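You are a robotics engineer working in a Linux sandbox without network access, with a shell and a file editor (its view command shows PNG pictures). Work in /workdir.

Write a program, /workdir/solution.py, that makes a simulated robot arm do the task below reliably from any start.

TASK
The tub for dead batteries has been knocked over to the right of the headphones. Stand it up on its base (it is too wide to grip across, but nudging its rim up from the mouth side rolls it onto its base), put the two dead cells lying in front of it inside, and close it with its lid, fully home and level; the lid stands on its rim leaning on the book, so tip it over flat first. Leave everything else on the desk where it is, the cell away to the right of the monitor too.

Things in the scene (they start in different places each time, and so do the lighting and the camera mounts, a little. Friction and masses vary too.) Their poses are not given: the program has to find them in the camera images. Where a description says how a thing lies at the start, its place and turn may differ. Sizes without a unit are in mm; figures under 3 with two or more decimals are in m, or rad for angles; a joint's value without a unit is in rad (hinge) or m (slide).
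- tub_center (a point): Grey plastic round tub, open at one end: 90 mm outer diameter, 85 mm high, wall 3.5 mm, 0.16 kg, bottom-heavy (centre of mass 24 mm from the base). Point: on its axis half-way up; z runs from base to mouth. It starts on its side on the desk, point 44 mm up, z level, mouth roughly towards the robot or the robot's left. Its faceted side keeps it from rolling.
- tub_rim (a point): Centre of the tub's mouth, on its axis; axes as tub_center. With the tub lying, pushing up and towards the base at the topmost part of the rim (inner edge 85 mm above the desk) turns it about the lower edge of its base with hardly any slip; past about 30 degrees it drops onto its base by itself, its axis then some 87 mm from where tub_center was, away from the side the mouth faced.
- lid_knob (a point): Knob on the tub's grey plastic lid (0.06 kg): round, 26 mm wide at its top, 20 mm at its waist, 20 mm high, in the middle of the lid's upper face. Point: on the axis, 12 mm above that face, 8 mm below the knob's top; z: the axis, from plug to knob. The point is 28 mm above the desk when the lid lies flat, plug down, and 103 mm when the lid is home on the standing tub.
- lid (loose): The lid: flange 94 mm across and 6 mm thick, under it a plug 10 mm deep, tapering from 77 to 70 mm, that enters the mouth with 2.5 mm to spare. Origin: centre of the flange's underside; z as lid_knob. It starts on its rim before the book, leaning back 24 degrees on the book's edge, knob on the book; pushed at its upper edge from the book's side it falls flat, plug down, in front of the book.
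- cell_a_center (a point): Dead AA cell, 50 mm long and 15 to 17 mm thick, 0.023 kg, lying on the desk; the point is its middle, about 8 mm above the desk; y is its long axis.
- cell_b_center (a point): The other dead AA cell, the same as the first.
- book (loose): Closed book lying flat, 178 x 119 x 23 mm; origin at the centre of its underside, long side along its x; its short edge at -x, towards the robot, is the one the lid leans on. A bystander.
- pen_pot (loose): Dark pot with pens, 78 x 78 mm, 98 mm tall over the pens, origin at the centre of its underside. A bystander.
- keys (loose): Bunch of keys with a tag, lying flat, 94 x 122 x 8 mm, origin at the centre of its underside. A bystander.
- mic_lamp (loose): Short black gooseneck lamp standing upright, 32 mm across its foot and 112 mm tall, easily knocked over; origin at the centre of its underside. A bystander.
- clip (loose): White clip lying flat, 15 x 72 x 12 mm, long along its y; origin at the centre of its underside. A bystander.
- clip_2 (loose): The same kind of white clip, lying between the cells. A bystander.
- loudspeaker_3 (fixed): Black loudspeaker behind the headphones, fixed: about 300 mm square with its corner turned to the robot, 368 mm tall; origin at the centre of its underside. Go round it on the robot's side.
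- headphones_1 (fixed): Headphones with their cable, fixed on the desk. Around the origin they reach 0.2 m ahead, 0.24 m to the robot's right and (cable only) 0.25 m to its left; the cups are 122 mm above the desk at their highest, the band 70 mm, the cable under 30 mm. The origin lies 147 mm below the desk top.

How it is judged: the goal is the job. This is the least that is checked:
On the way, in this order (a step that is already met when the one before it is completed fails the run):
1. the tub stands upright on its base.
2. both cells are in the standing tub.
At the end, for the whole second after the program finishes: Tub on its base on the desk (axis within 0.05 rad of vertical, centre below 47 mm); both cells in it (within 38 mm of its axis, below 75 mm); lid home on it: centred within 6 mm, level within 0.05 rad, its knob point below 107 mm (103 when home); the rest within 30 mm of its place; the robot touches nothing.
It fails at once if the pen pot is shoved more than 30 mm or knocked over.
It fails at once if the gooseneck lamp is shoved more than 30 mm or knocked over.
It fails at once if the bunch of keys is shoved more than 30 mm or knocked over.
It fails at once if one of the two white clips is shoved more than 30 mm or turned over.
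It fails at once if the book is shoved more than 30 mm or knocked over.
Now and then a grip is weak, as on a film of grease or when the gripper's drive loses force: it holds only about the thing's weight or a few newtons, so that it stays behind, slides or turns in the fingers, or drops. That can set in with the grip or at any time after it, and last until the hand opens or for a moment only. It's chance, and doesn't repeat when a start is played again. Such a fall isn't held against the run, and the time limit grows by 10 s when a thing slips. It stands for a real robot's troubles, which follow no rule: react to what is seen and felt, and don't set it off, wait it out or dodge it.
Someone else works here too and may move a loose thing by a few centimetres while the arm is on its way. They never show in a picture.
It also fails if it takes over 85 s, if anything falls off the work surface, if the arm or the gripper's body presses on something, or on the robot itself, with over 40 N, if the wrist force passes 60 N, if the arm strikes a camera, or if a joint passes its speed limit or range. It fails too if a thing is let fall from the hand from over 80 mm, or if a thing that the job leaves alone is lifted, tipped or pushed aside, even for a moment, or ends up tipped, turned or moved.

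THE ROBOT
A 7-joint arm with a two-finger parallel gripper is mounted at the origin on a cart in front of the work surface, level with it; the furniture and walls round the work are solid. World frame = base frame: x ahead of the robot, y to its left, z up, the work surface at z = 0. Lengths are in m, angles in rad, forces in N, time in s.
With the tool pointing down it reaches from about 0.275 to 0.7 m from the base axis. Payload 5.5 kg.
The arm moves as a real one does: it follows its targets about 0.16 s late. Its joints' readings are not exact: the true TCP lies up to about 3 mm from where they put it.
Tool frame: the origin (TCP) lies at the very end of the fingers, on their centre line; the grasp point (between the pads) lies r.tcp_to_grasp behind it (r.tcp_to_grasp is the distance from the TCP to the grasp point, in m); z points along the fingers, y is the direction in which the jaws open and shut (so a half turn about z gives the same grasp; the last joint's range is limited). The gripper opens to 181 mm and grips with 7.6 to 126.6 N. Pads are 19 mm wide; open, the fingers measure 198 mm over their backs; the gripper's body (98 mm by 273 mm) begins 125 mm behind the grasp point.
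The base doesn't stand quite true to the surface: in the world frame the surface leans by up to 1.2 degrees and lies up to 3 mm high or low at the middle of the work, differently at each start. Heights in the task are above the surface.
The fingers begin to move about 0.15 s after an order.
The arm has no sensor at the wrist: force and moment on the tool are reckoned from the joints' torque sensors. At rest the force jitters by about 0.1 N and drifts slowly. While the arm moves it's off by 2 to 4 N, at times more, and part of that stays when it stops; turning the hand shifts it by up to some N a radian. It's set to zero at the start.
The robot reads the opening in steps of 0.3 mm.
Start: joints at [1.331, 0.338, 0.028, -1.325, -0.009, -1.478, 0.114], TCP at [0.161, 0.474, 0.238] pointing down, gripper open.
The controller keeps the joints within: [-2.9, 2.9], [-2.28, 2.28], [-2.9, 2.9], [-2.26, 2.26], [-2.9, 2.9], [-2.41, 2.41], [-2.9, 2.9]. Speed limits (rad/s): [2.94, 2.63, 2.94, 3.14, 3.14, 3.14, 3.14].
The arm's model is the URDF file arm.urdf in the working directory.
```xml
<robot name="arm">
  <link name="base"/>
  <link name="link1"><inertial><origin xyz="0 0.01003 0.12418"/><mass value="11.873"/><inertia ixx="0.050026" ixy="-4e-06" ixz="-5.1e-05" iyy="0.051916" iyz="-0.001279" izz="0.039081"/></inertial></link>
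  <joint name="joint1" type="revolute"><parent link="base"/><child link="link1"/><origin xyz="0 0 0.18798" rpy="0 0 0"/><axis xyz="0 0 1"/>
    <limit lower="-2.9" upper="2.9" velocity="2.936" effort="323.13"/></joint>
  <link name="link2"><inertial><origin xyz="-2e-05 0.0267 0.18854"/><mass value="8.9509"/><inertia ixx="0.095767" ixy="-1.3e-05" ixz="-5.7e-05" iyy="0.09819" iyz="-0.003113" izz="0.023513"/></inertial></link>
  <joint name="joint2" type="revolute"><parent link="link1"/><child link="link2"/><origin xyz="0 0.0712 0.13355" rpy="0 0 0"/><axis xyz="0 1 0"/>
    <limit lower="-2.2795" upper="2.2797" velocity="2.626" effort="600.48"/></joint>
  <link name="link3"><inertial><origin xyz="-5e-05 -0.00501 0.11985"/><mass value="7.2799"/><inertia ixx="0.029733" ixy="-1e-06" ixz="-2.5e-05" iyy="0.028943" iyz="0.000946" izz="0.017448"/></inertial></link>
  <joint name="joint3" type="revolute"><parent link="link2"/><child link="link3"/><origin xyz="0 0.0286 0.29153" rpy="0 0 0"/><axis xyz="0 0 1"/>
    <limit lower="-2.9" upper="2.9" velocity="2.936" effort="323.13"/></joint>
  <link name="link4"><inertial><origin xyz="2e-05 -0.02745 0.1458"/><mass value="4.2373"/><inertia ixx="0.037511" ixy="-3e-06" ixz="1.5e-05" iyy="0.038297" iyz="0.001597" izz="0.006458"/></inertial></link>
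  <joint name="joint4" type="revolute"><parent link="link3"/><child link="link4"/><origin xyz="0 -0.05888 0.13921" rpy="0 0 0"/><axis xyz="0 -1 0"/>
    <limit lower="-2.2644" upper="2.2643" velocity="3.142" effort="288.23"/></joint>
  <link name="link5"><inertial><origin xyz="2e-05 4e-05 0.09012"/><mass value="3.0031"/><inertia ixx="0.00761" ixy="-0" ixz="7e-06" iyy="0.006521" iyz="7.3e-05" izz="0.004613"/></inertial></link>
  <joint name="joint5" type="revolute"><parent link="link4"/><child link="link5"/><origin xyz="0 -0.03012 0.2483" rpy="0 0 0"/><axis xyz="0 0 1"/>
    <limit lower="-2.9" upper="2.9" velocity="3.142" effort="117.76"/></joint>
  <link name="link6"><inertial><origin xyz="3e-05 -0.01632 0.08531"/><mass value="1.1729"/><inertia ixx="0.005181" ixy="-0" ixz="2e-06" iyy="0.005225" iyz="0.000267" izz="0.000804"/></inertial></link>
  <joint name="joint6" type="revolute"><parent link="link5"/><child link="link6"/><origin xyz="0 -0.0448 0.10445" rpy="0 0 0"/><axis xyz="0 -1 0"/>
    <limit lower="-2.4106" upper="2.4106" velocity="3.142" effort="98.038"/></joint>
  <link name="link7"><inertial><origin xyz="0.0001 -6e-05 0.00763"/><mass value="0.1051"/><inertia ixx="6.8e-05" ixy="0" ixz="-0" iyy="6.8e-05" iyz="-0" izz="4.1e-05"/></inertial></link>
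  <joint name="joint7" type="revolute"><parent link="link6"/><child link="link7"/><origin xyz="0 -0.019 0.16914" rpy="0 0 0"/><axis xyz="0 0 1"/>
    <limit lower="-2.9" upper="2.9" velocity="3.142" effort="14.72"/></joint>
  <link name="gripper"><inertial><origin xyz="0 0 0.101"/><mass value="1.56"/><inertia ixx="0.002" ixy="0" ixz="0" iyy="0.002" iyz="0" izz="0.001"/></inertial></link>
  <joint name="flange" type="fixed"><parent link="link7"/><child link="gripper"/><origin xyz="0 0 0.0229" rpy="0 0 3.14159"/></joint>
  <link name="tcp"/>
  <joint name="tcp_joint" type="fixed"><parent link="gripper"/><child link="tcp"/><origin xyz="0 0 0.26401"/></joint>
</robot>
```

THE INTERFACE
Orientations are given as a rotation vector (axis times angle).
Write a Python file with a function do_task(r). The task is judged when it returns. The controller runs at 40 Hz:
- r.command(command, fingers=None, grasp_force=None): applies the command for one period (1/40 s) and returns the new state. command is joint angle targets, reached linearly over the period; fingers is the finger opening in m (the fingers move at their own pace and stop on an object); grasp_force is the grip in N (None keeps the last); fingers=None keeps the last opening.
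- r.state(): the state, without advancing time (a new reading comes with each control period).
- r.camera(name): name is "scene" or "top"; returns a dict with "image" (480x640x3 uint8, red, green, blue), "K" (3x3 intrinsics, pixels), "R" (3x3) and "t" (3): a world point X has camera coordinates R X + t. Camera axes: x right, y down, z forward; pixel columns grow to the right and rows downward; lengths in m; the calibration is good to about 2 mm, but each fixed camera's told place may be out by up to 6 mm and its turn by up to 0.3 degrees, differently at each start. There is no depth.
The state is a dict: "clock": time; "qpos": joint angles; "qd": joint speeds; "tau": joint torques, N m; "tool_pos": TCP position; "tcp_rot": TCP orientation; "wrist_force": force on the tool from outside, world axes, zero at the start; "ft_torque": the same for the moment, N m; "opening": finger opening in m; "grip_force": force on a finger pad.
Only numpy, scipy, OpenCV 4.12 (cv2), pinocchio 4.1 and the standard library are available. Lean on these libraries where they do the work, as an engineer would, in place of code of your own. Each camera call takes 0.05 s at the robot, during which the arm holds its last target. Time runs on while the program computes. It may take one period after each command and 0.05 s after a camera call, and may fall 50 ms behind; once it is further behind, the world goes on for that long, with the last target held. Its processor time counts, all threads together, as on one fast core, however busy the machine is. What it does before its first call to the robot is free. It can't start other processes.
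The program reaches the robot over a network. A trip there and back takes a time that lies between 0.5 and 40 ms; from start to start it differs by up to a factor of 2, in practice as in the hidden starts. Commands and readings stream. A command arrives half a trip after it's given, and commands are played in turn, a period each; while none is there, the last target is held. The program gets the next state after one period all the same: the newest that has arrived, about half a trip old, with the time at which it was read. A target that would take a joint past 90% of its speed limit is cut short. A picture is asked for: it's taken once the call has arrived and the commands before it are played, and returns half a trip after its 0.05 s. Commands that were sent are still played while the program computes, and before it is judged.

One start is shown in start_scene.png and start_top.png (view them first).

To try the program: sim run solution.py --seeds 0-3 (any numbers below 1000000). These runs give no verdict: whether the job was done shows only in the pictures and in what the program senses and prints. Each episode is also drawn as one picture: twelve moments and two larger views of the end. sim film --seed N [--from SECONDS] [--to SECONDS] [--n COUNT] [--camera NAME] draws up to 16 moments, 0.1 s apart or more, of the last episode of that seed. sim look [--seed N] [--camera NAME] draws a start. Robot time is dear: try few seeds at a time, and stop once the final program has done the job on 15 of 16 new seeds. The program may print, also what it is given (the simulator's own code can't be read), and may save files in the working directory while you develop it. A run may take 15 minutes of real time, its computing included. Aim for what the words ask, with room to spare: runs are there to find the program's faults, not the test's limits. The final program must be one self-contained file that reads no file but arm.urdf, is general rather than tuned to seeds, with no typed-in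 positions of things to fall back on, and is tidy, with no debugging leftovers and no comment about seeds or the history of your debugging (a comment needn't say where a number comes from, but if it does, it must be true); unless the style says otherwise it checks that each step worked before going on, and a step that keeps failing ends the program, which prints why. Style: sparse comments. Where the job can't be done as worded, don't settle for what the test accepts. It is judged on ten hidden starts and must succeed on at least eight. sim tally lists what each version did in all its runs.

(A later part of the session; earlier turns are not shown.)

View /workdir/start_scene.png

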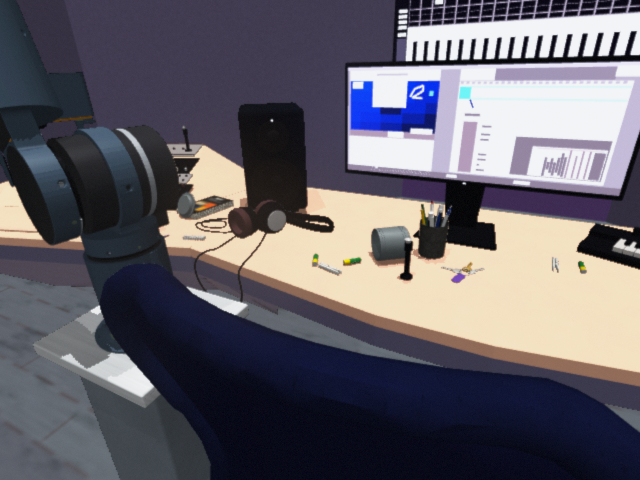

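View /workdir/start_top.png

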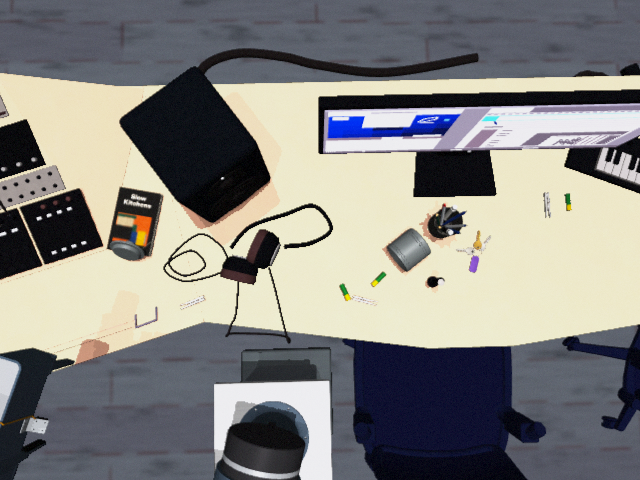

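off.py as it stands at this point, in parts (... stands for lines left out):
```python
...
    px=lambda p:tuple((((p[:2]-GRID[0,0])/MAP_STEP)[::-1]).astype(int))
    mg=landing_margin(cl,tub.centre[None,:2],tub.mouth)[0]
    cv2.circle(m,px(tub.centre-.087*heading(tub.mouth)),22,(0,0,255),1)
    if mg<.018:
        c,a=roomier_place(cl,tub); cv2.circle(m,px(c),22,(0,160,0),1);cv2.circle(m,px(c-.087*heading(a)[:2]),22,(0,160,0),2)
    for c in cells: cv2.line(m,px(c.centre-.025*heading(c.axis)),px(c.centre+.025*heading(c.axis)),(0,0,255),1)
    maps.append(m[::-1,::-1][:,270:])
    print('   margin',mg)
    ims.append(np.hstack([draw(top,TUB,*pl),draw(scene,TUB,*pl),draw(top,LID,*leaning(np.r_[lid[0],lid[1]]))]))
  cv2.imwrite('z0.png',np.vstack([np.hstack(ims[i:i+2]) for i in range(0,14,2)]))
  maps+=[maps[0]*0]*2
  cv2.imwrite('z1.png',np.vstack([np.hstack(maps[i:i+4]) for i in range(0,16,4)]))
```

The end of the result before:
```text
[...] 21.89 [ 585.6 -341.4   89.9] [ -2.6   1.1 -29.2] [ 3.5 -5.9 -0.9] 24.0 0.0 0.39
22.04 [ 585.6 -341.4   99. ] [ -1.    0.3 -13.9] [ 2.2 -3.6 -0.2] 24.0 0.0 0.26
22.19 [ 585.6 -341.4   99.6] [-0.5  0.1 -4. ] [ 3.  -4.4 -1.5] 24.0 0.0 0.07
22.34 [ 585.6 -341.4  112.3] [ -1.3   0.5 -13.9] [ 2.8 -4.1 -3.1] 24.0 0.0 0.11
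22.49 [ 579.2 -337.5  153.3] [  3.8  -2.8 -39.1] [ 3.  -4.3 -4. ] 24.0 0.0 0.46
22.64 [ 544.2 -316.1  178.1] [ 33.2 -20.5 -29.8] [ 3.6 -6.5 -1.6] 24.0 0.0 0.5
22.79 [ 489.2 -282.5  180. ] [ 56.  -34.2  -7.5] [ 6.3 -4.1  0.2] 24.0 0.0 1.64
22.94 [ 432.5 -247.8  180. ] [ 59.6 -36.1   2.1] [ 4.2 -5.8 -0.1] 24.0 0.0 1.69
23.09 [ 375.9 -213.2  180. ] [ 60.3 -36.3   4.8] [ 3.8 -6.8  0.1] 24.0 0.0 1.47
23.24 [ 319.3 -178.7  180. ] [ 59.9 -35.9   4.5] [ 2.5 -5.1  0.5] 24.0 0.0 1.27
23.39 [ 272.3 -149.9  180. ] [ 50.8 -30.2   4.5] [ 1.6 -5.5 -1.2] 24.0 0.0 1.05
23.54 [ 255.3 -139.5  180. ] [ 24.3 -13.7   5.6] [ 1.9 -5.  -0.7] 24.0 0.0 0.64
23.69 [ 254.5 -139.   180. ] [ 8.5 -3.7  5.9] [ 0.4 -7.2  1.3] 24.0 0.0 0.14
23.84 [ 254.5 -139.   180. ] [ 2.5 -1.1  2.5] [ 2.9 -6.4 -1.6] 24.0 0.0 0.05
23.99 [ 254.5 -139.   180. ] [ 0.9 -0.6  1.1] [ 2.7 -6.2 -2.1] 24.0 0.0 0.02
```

View /workdir/pics/part_0_0.png

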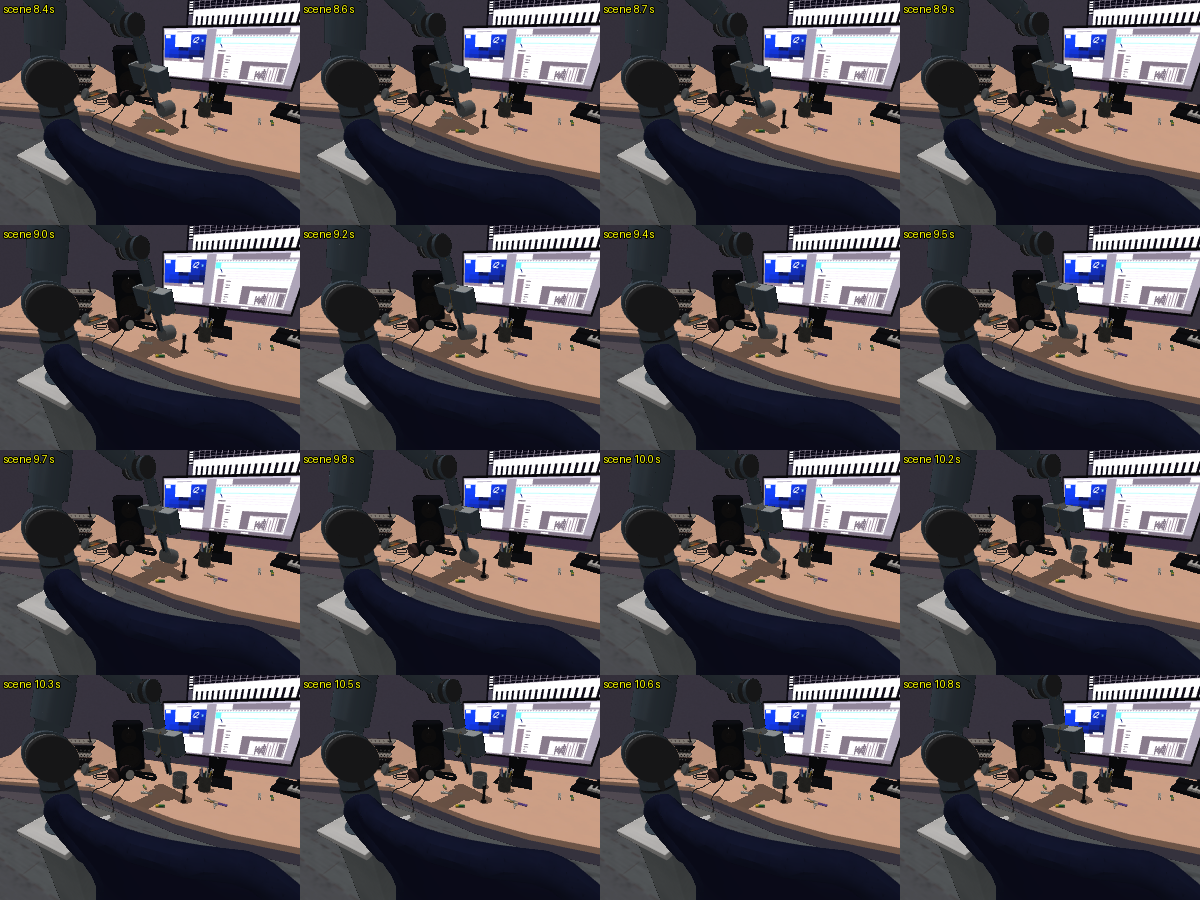

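```bash
cd /workdir; python3 - <<'E'
s=open('solution.py').read()
def rep(a,b):
    global s
    assert s.count(a)==1,(a,s.count(a)); s=s.replace(a,b)
def between(a,b,new):
    global s
    i=s.index(a);j=s.index(b,i); s=s[:i]+new+s[j:]
rep("TUB_LANDING = 0.087\n","TUB_LANDING, TUB_SKID = 0.087, 0.022\n")
rep("window = np.hanning(20 if speed > 0.1 else 10)","window = np.hanning(20 if np.max(speed) > 0.15 else 10)")
between("    def move(self","    def shifted",'''    def move(self, *poses, speed=0.4, fingers=None, guard=None, settle=0.001):
        """Follow the poses at one speed or one per leg, then wait to be within `settle` of the last.

        With a guard (N), stop at a contact of that size against the motion and return False.
        """
        if fingers is not None:
            self.fingers = fingers
        path, joints = self.plan(poses, np.asarray(speed))
        against = path[0, :3] - path[-1, :3]
        against /= np.linalg.norm(against) + 1e-9
        forces = [np.array(self.state["wrist_force"])] * 3
        for i in range(len(path) + (24 if settle else 0)):
            if i < len(path):
                self.pose, self.q = path[i], joints[i]
            elif (np.linalg.norm(self.state["tool_pos"] - self.pose[:3]) < settle
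                  and np.abs(self.state["qd"]).max() < 30 * settle):
                break
            self.step()
            force = self.state["wrist_force"] - np.median(forces, axis=0)
            forces.append(np.array(self.state["wrist_force"]))
            if guard and (force @ against > guard or np.linalg.norm(force) > guard + 10):
                self.pose = np.r_[self.state["tool_pos"], self.pose[3:]]
                self.q = self.inverse(self.pose, self.q)
                self.wait(0.15)
                return False
        return True

''')
between("    def set_fingers","    def holds",'''    def set_fingers(self, opening, grip=None):
        """Drive the fingers until they stand still."""
        self.fingers, self.grip = opening, grip or self.grip
        readings = []
        while len(readings) < 12 or (np.ptp(readings[-3:]) > 0.0005 and len(readings) < 70):
            self.step()
            readings.append(self.state["opening"])

''')
rep("def travel(self, target, *then, fingers=None):","def travel(self, target, fingers=None, settle=0.004):")
rep("self.move(*route, end, target, *then, speed=0.5, fingers=fingers)","self.move(*route, end, target, speed=0.5, fingers=fingers, settle=settle)")
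rep("self.cell = green - (red + blue) / 2      # high on green and on yellow","self.cell = (green - (red + blue) / 2) / (np.abs(green) + 25)     # high on green and on yellow")
rep("self.warm = red - 0.6 * blue              # high","self.warm = red - 0.6 * blue     # high")
rep("(colour > 22)","(colour > 0.13)"); rep("np.minimum(colour[box][inside], 50)","np.minimum(colour[box][inside], 0.25)")
rep('''np.clip(patch - max(0.0, np.median(patch)) - 14, 0, 16)
    if weights.sum() < 250:''','''ramp(patch - max(0.0, np.median(patch)), 0.11, 0.2)
    if weights.sum() < 10:''')
rep("colour[inside] > 18","colour[inside] > 0.14")
between("class Clutter","def footprint",'''class Clutter:
    """Distances on the map to whatever is not bare desk, and to what is dark or bulky and may be tall."""

    def __init__(self, top, z, ignore):
        red, green, blue = cv2.split(np.maximum(top.on_plane(top.rgb, z), 1.0))
        bright = (red > 150) & (GRID_RADIUS < REACH[1])
        level, tint = np.median(red[bright]), np.median((blue / red)[bright])
        bare = ((red > 0.35 * level) & (blue / red < tint + 0.25 * (1 - tint)) & (blue / red > 0.35)
                & (green / red < 1.08) & (green / red > 0.55))
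        self.things = cv2.blur((~bare & ~ignore).astype(np.float32), (3, 3)) > 0.4
        dark = (np.maximum(red, green) < 0.3 * level) & (green < 1.4 * red + 10) & ~ignore
        self.tall = wider_than(dark, 0.008) | wider_than(self.things, 0.036)
        self.free, self.free_above = clearance(self.things), clearance(self.tall)


''')
rep("def clearance(",'''def wider_than(mask, width):
    return cv2.morphologyEx(mask.astype(np.uint8), cv2.MORPH_OPEN, disc(width / 2)) > 0


def clearance(''')
between("    landing, hand = centres","def roomier_place",'''    near, landing, far, hand = (centres - ahead * out for ahead in
                                (TUB_LANDING / 2, TUB_LANDING, TUB_LANDING + TUB_SKID, -0.07))
    return np.minimum.reduce([
        map_lookup(clutter.free, near) - TUB_RADIUS + 0.01,
        map_lookup(clutter.free, landing) - TUB_RADIUS,
        map_lookup(clutter.free, far) - TUB_RADIUS,
        map_lookup(clutter.free_above, far) - TUB_RADIUS - 0.008,
        map_lookup(clutter.free_above, hand) - 0.02,
        REACH[1] + 0.015 - np.linalg.norm(far, axis=-1),
        MAX_TUB_X + 0.015 - far[..., 0],
        np.linalg.norm(hand, axis=-1) - REACH[0] - 0.04])


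''')
rep("    return route if map_lookup(clutter.free_above, route).min() > LID_RADIUS + 0.006 else None\n",
'''    under_way = np.linalg.norm(route - start[:2], axis=1) > 0.06
    return route if np.all(map_lookup(clutter.free_above, route[under_way]) > LID_RADIUS + 0.005) else None
''')
between("def find_lid_on_tub","class Clutter",'''def find_lid_on_tub(top, scene, tub):
    """The lid's centre and how far its highest edge is from home, or None if it isn't on the tub."""
    rim = tub.centre + TUB_HEIGHT / 2 * UP
    starts = [np.r_[rim + d, 0.0, 0.0] for d in [0 * UP] + [0.012 * heading(a) + 0.005 * UP for a in range(6)]]
    fit = best_fit(CLOSED_TUB, tilted, starts, [0.01, 0.01, 0.01, 0.1, 0.1], [top, scene])
    print("   lid fit", fit, rim)
    if fit.support < 0.5 or cells_in_tub(top, tub) > 0.3:
        return None
    return fit.x[:3], fit.x[2] - rim[2] + LID_RADIUS * np.linalg.norm(fit.x[3:])


''')
between("class Job","def do_task",'''class Job:
    TUB_YAW = -0.3      # turns the hand's narrow side to the monitor

    def __init__(self, robot, model):
        self.arm = Arm(robot, model)
        self.cameras = [Camera(robot, "top"), Camera(robot, "scene")]
        self.desk = Desk()
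        self.top = self.scene = self.tub = None
        self.doubted = []

    def run(self):
        self.look()
        self.calibrate()
        self.stand_tub()
        self.stow_cells()
        self.close_tub()

    def note(self, text):
        print(f"{self.arm.state['clock']:5.1f} s  {text}")

    def look(self):
        self.top, self.scene = (camera.shoot() for camera in self.cameras)

    def glance(self):
        return self.cameras[1].shoot()

    def look_from_right(self):
        """Draw the hand back, out of both views of the desk."""
        self.arm.travel(pose(0.29 * heading(-0.5) + TRAVEL_Z * UP, -0.5), settle=0.02)
        self.look()

    def look_from_left(self):
        """Wait beside the lid, with the fingertips showing to calibrate this end of the top view."""
        camera = self.cameras[0]
        uncalibrated = len(camera.sightings) < 2
        self.arm.travel(pose(0.56 * heading(0.96) + 0.13 * UP, 0.0, lean_towards(0.0, 0.55)),
                        fingers=0.0, settle=0.002 if uncalibrated else 0.02)
        self.look()
        if uncalibrated:
            camera.calibrate(self.top, self.arm.state)

    def calibrate(self):
        """Show both cameras the fingertips, slanted, against bare desk."""
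        around = np.array(list(product((-0.02, 0.0, 0.02), repeat=3)))

        def backdrop(x):
            points = x[:3] - 0.012 * tool_rotation(x)[:, 2] + around
            return min(np.sort(view.sample(view.warm, view.project(points)[None])[0])[:6].mean()
                       for view in (self.top, self.scene))

        poses = [pose((x, y, z), -np.pi / 2, lean_towards(-np.pi / 2, 0.8)) for x, y, z in
                 product(np.arange(0.32, 0.45, 0.03), np.arange(-0.40, -0.21, 0.03), (0.145, 0.17))]
        pending = self.cameras
        for _ in range(TRIES):
            target = max(poses, key=backdrop)
            self.arm.travel(target, fingers=0.0, settle=0.0015)
            pending = [camera for camera in pending if not camera.calibrate(camera.shoot(), self.arm.state)]
            if not pending:
                return
            poses = [x for x in poses if apart(x, target) > 0.04]
        raise Failure("the cameras do not show the fingertips")

    def worth_another_look(self, place):
        """A thing seems to have left its place; believe that once for each place."""
        if any(apart(place, earlier) < 0.004 for earlier in self.doubted):
            return False
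        self.doubted.append(place)
        self.note("something has been moved: looking again")
        return True

    def locate_tub(self):
        self.tub = find_tub(self.top, self.scene, self.desk)
        middle = TUB_HEIGHT / 2 if self.tub.standing else TUB_LYING_Z
        self.desk.add(self.tub.centre, self.tub.centre[2] - middle, 0.002)

    def tub_shift(self):
        """How far the tub has gone since the last look, or zeros if that is within the noise."""
        now = follow_tub(self.glance(), self.tub)
        shift = at_height(now - follow_tub(self.scene, self.tub), 0.0)
        print("   shift", shift)
        return shift if np.linalg.norm(shift) > 0.005 else np.zeros(3)

    def stand_tub(self):
        for _ in range(TRIES + 2):
            self.locate_tub()
            tub = self.tub
            if tub.standing:
                self.note("the tub stands")
                return
            z = self.desk.z(tub.centre)
            own = footprint(self.top, TUB, *lying(np.r_[tub.centre, tub.mouth]), z, 0.008)
            clutter = Clutter(self.top, z, own)
            if landing_margin(clutter, tub.centre[None, :2], tub.mouth)[0] > 0.012:
                self.nudge_tub()
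            else:
                self.shift_tub(*roomier_place(clutter, tub))
            self.look_from_right()
        raise Failure("the tub will not stand up")

    def shift_tub(self, centre, mouth):
        arm, tub = self.arm, self.tub
        self.note("no room for the tub to land: shifting it first")
        level = tub.centre[2] - 0.014
        hold = pose(at_height(tub.centre - 0.012 * heading(tub.mouth), level), tub.mouth - np.pi)
        level += self.desk.z(centre) - self.desk.z(tub.centre)
        place = pose(at_height(centre, level) - 0.012 * heading(mouth), mouth - np.pi)
        arm.travel(above(hold, 0.08), fingers=2 * TUB_RADIUS + 0.024)
        if self.tub_shift().any() and self.worth_another_look(tub.centre):
            return
        if not arm.move(hold, speed=0.09, guard=7, settle=0.003):
            self.note("the fingers came down on something")
            return
        arm.set_fingers(0.0, grip=25)
        if arm.holds(2 * TUB_RADIUS):
            arm.move(above(hold, 0.028), above(place, 0.028), above(place, 0.012), speed=0.14, settle=0.004)
            arm.move(above(place, -0.003), speed=0.025, guard=4, settle=0.003)
        arm.set_fingers(2 * TUB_RADIUS + 0.02)
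        arm.move(above(arm.pose, 0.06), speed=0.15, settle=None)

    def nudge_tub(self):
        arm = self.arm
        paths = (nudge_path(self.tub, np.radians(tilt)) for tilt in (15, 8, 0))
        path = next((path for path in paths if arm.reaches(path)), None)
        if path is None:
            raise Failure("the tub's rim is out of reach")
        arm.travel(above(path[0], 0.045), fingers=0.014)
        if self.tub_shift().any() and self.worth_another_look(self.tub.centre):
            return
        if arm.move(path[0], speed=0.09, guard=7, settle=0.003):
            arm.move(*path[1:], speed=0.06, guard=12, settle=0.003)

    def stow_cells(self):
        delivered = 0
        for _ in range(TRIES + 2):
            cells = find_cells(self.top, self.desk, self.tub)
            inside = cells_in_tub(self.top, self.tub)
            print("   inside", inside)
            if not cells:
                if inside > 1.3 or (delivered >= 2 and inside > 0.3):
                    self.note("both cells are in the tub")
                    return
                raise Failure("a cell is neither on the desk within reach nor in the tub")
            for cell in cells:
                centre = triangulate(cell, self.top, self.scene)
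                if centre is not None:
                    cell.centre = centre
                    self.desk.add(centre, centre[2] - CELL_WIDTH / 2, 0.003)
            for cell in cells:
                width = self.pick_cell(cell)
                if not (width and self.put_cell(width)):
                    self.look_from_right()
                    break
                delivered += 1
            else:
                self.look_from_left()
            self.locate_tub()
            if not self.tub.standing:
                raise Failure("the tub has fallen over again")
        raise Failure("the cells will not go into the tub")

    def touch_down(self, z, tolerance):
        """Lower the fingertips onto a surface expected at z; returns its height, or None if it isn't there."""
        arm = self.arm
        near, below = (np.r_[arm.pose[:2], z + dz, arm.pose[3:]] for dz in (0.02, -tolerance))
        touched = not arm.move(near, below, speed=(0.07, 0.025), guard=4)
        height = arm.pose[2]
        if not touched or height > z + tolerance:
            self.note("the fingers did not come down where they should")
            return None
        arm.move(above(arm.pose, 0.003), speed=0.03, settle=None)
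        return height

    def pick_cell(self, cell):
        """Returns the width it is held by, or None."""
        arm, z = self.arm, self.desk.z(cell.centre)
        own = footprint(self.top, CELL, *lying(np.r_[cell.centre, cell.axis]), z + 0.006, 0.004)
        point, yaw, width, opening = cell_grasp(Clutter(self.top, z + 0.006, own), cell)
        print("   grasp", point - cell.centre, width, opening)
        arm.travel(pose(at_height(point, z + 0.045), yaw), fingers=opening)
        before, now = cell_pixel(self.scene, cell.centre), cell_pixel(self.glance(), cell.centre)
        print("   cellpx", before, now)
        gone = before is not None and (now is None or np.linalg.norm((now - before) * [1, 2]) > 2.0)
        if gone and self.worth_another_look(cell.centre):
            return None
        surface = self.touch_down(z, 0.009)
        if surface is None:
            return None
        self.desk.add(point, surface, 0.001)
        arm.set_fingers(0.0, grip=20)
        if not arm.holds(width):
            self.note("the cell is not between the fingers")
            arm.set_fingers(max(opening, arm.state["opening"] + 0.008))
            return None
        arm.move(above(arm.pose, 0.02), speed=0.08, settle=None)
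        return width

    def put_cell(self, width):
        arm, floor = self.arm, self.desk.z(self.tub.centre)
        over = pose(at_height(self.tub.centre, floor + 0.14), self.TUB_YAW)
        if arm.holds(width):
            arm.move(arm.raised_to(over[2]), over, speed=0.4, settle=0.005)
        if arm.holds(width):
            over[:3] += self.tub_shift()
            arm.move(over, above(over, -0.085), above(over, -0.112), speed=(0.1, 0.11, 0.05), guard=6, settle=0.003)
        if not arm.holds(width):
            self.note("the cell slipped from the fingers")
            return False
        if arm.pose[2] > floor + 0.08:
            raise Failure("something keeps the cell from entering the tub")
        arm.set_fingers(width + 0.008)
        arm.move(arm.raised_to(floor + 0.08), speed=0.15, settle=None)
        return True

    def close_tub(self):
        for _ in range(TRIES + 3):
            beside_tub = np.linalg.norm(GRID - self.tub.centre[:2], axis=-1) > 0.07
            if (lid := find_flat_lid(self.top, self.desk, beside_tub)) is not None:
                self.locate_tub()
                self.fit_lid(lid, on_desk=True)
            elif (found := find_leaning_lid(self.top, self.desk)) is not None:
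                self.tip_lid(*found)
            else:
                self.tub.centre = follow_tub(self.scene, self.tub)
                if (found := find_lid_on_tub(self.top, self.scene, self.tub)) is None:
                    raise Failure("the lid is not on the tub, against the book or plug down on the desk")
                lid, proud = found
                print("   proud", proud)
                if proud < 0.006:
                    self.note("the lid is home")
                    return
                self.note("the lid is on the tub but not home")
                self.fit_lid(lid, on_desk=False)
            if self.arm.pose[1] > 0.2:
                self.look_from_left()
            else:
                self.look_from_right()
        raise Failure("the lid will not go home")

    def tip_lid(self, centre, back):
        """Draw the lid's upper edge away from the book with two fingers."""
        self.note("tipping the lid over")
        arm, out = self.arm, -heading(back)
        foot = at_height(centre + LID_RADIUS * np.sin(LID_LEAN) * out, self.desk.z(centre))
        start, middle, end = (pose(foot + ahead * out + z * UP, back, lean_towards(back, 0.15))
                              for ahead, z in ((-0.072, 0.066), (-0.050, 0.066), (0.012, 0.076)))
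        arm.travel(above(start, 0.04), fingers=0.018)
        if arm.move(start, speed=0.08, guard=7, settle=0.003):
            arm.move(middle, end, speed=0.07, guard=12, settle=0.003)

    def fit_lid(self, lid, on_desk):
        arm = self.arm
        grip_height = self.pick_lid(lid, on_desk)
        if grip_height is None:
            return
        home = self.tub.centre + (TUB_HEIGHT / 2 + grip_height) * UP
        arm.move(above(arm.pose, 0.025), speed=0.08, settle=None)
        if arm.holds(KNOB_WIDTH):
            self.carry_lid(lid, pose(home + 0.03 * UP, self.TUB_YAW), grip_height, on_desk)
        if arm.holds(KNOB_WIDTH):
            self.seat_lid(pose(home + self.tub_shift(), self.TUB_YAW))
        if not arm.holds(KNOB_WIDTH):
            self.note("the lid slipped from the fingers")
        arm.set_fingers(0.045)
        arm.move(above(arm.pose, 0.02), speed=0.1, settle=None)

    def pick_lid(self, lid, on_desk):
        """Grip the knob; returns the fingertips' height above the flange's underside, or None."""
        arm, face = self.arm, lid + FLANGE * UP
        arm.travel(pose(face + 0.04 * UP, azimuth(lid) - np.pi / 4), fingers=0.052)
        surface = self.touch_down(face[2], 0.012)
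        if surface is None:
            return None
        if on_desk:
            self.desk.add(lid, surface - PLUG - FLANGE, 0.001)
        # Two grips at right angles centre the knob between the fingers.
        arm.set_fingers(0.0, grip=15)
        if arm.holds(KNOB_WIDTH):
            arm.set_fingers(0.046)
            arm.move(pose(arm.pose[:3], arm.pose[3] + np.pi / 2), settle=0.0015)
            arm.set_fingers(0.0, grip=30)
        if not arm.holds(KNOB_WIDTH):
            self.note("the knob is not between the fingers")
            arm.set_fingers(0.052)
            return None
        return arm.state["tool_pos"][2] - surface + FLANGE

    def carry_lid(self, lid, over, grip_height, on_desk):
        """Carry it low where there is a way, rising only just before the tub."""
        arm, tub, z = self.arm, self.tub, self.desk.z(lid)
        own = footprint(self.top, LID, *upright(lid), z, 0.008) | footprint(self.top, TUB, *upright(tub.centre), z, 0.008)
        route = low_route(Clutter(self.top, z, own), lid, tub.centre) if on_desk and apart(lid, over) > 0.2 else None
        print("   route", route is not None)
        if route is None:
            arm.travel(over)
            return
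        low = np.array([self.desk.z(p) + grip_height + PLUG + 0.042 for p in route])
        heights = low + (over[2] - low) * ramp(np.linalg.norm(route - over[:2], axis=1), 0.22, 0.135)
        yaws = np.linspace(arm.pose[3], over[3], len(route))
        poses = [pose(at_height(p, h), yaw) for p, h, yaw in zip(route, heights, yaws)]
        arm.move(arm.raised_to(heights[0]), *poses[2:-2], over, speed=0.3, settle=0.004)

    def seat_lid(self, home):
        """Lower the plug into the mouth, feeling around if it lands on the rim."""
        arm = self.arm
        for offset in [0 * UP] + [0.005 * heading(a) for a in np.arange(4) * np.pi / 2] + [0 * UP]:
            spot = home + np.r_[offset, 0.0, 0.0, 0.0]
            arm.move(arm.raised_to(home[2] + 0.018), above(spot, 0.018), speed=0.06, settle=0.0012)
            arm.move(above(spot, -0.007), speed=0.02, guard=5)
            print("   seat", arm.pose[2] - home[2])
            if arm.pose[2] < home[2] + 0.005 or not arm.holds(KNOB_WIDTH):
                return


''')
rep("def lean_towards",'''def above(x, height):
    return x + np.r_[height * UP, 0.0, 0.0, 0.0]


def lean_towards''')
between("    def shifted","    def wait",'''    def raised_to(self, z):
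        return above(self.pose, max(0.0, z - self.pose[2]))

''')
rep("LID = [(frustum((LID_R","CELL = [(frustum((CELL_WIDTH / 2, -CELL_LENGTH / 2), (CELL_WIDTH / 2, CELL_LENGTH / 2)), True)]\nLID = [(frustum((LID_R")
rep("if margin < 0.012:","if margin < 0.015:")
open('solution.py','w').write(s)
s=open('off.py').read()
rep("if mg<.018","if mg<.012")
rep("    maps.append(m[::-1,::-1][:,270:])","""    l=lid[0]-.065*heading(lid[1]); t0=time.time(); rt=low_route(Clutter(top,0,footprint(top,TUB,*pl,0,.008)|footprint(top,LID,*leaning(np.r_[lid[0],lid[1]]),0,.008)),l,tub.centre); print('   route',rt is not None,time.time()-t0,[cell_grasp(Clutter(top,.006,footprint(top,CELL,*lying(np.r_[c.centre,c.axis]),.006,.004)),c)[2:] for c in cells],[triangulate(c,top,scene) is not None for c in cells])
    if rt is not None:
        for p in rt: cv2.circle(m,px(p),1,(0,0,255),-1)
    maps.append(m[::-1,::-1][:,50:])""")
rep("np.hstack(maps[i:i+4]) for i in range(0,16,4)","np.hstack(maps[i:i+3]) for i in range(0,15,3)")
open('off.py','w').write(s)
E
python3 off.py | cut -c1-170
```

View /workdir/z1.png

```text
Tub(centre=array([ 0.4016, -0.2222,  0.0424]), mouth=np.float64(3.2007591136839144)) 2 (array([0.4627, 0.3769, 0.0454]), np.float64(-0.2826591755240457)) None [0.022  0.0
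   route True 0.018662214279174805 [(0.016, 0.04), (0.016, 0.04)] [True, False]
   margin 0.015711955726146698
Tub(centre=array([ 0.4919, -0.2878,  0.044 ]), mouth=np.float64(2.6892140662663415)) 2 (array([0.4852, 0.3852, 0.0454]), np.float64(-0.2675924514187887)) None [0.0206 0.0
   route True 0.017866134643554688 [(0.016, 0.04), (0.016, 0.04)] [True, True]
   margin 0.03632457020393687
Tub(centre=array([ 0.4947, -0.3766,  0.0414]), mouth=np.float64(2.0343269376304263)) 2 (array([0.5469, 0.388 , 0.0454]), np.float64(-0.24632125306888697)) None [0.0124 0.
   route True 0.01806163787841797 [(0.016, 0.04), (0.016, 0.04)] [True, True]
   margin -0.033042848110198975
Tub(centre=array([ 0.4427, -0.3345,  0.0411]), mouth=np.float64(2.605832499580927)) 2 (array([0.5071, 0.3602, 0.0454]), np.float64(-0.2671137144249588)) None [0.0148 0.02
   route True 0.017736196517944336 [(0.016, 0.04), (0.016, 0.04)] [True, False]
   margin 0.05008786916732788
Tub(centre=array([ 0.5952, -0.2662,  0.0415]), mouth=np.float64(2.4557920900200365)) 2 (array([0.5279, 0.3737, 0.0454]), np.float64(-0.32722440045310297)) None [0.0132 0.
   route True 0.018754243850708008 [(0.016, 0.04), (0.016, 0.04)] [True, True]
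   margin -0.044604540822129835
Tub(centre=array([ 0.5177, -0.3779,  0.0492]), mouth=np.float64(1.7827539280665707)) 2 (array([0.5079, 0.38  , 0.0454]), np.float64(-0.275322439157709)) None [0.0127 0.02
   route True 0.017604827880859375 [(0.016, 0.04), (0.016, 0.04)] [True, True]
   margin -0.04810585081577301
Tub(centre=array([ 0.4589, -0.3744,  0.0526]), mouth=np.float64(2.2858035107027086)) 2 (array([0.5292, 0.3745, 0.0454]), np.float64(-0.2098515632412112)) None [0.0168 0.0
   route True 0.01958918571472168 [(0.016, 0.04), (0.016, 0.04)] [True, False]
   margin 0.001016327179968357
Tub(centre=array([ 0.5326, -0.3564,  0.0366]), mouth=np.float64(2.0618543962644376)) 2 (array([0.4919, 0.382 , 0.0454]), np.float64(-0.09866110368441783)) None [0.0143 0.
   route True 0.01807260513305664 [(0.016, 0.04), (0.016, 0.04)] [True, True]
   margin -0.04349514842033386
Tub(centre=array([ 0.4646, -0.3253,  0.0486]), mouth=np.float64(2.904399811462608)) 2 (array([0.5241, 0.3723, 0.0454]), np.float64(-0.2049191768195148)) None [0.0119 0.02
   route True 0.01927804946899414 [(0.016, 0.04), (0.016, 0.04)] [True, True]
   margin 0.045219490172350496
Tub(centre=array([ 0.5198, -0.2635,  0.0436]), mouth=np.float64(2.171697152278025)) 2 (array([0.5278, 0.3789, 0.0454]), np.float64(-0.2785813971082762)) None [0.0145 0.02
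   route True 0.01832413673400879 [(0.016, 0.04), (0.016, 0.04)] [True, True]
   margin 0.03461037630516173
Tub(centre=array([ 0.4692, -0.4212,  0.0481]), mouth=np.float64(1.88249016744785)) 2 (array([0.4773, 0.3855, 0.0454]), np.float64(-0.23285694943730068)) None [0.014  0.02
   route True 0.018706798553466797 [(0.016, 0.04), (0.016, 0.04)] [True, True]
   margin -0.011778185030181243
Tub(centre=array([ 0.5139, -0.3022,  0.0403]), mouth=np.float64(1.9671193131035443)) 2 (array([0.504 , 0.3818, 0.0454]), np.float64(-0.4882398849963357)) None [0.0135 0.0
   route True 0.01857304573059082 [(0.016, 0.04), (0.016, 0.04)] [True, True]
   margin -0.01139064785093069
Tub(centre=array([ 0.4602, -0.2036,  0.0427]), mouth=np.float64(2.2647685172525795)) 2 (array([0.462 , 0.3996, 0.0454]), np.float64(-0.3689636747860506)) None [0.0149 0.0
   route True 0.01962876319885254 [(0.016, 0.04), (0.016, 0.04)] [True, True]
   margin 0.06300963461399078
Tub(centre=array([ 0.511 , -0.234 ,  0.0431]), mouth=np.float64(2.407680588225377)) 2 (array([0.4904, 0.4108, 0.0454]), np.float64(-0.37483534643816696)) None [0.0143 0.0
   route True 0.01789569854736328 [(0.016, 0.04), (0.016, 0.04)] [True, True]
   margin 0.043096381071713985
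```

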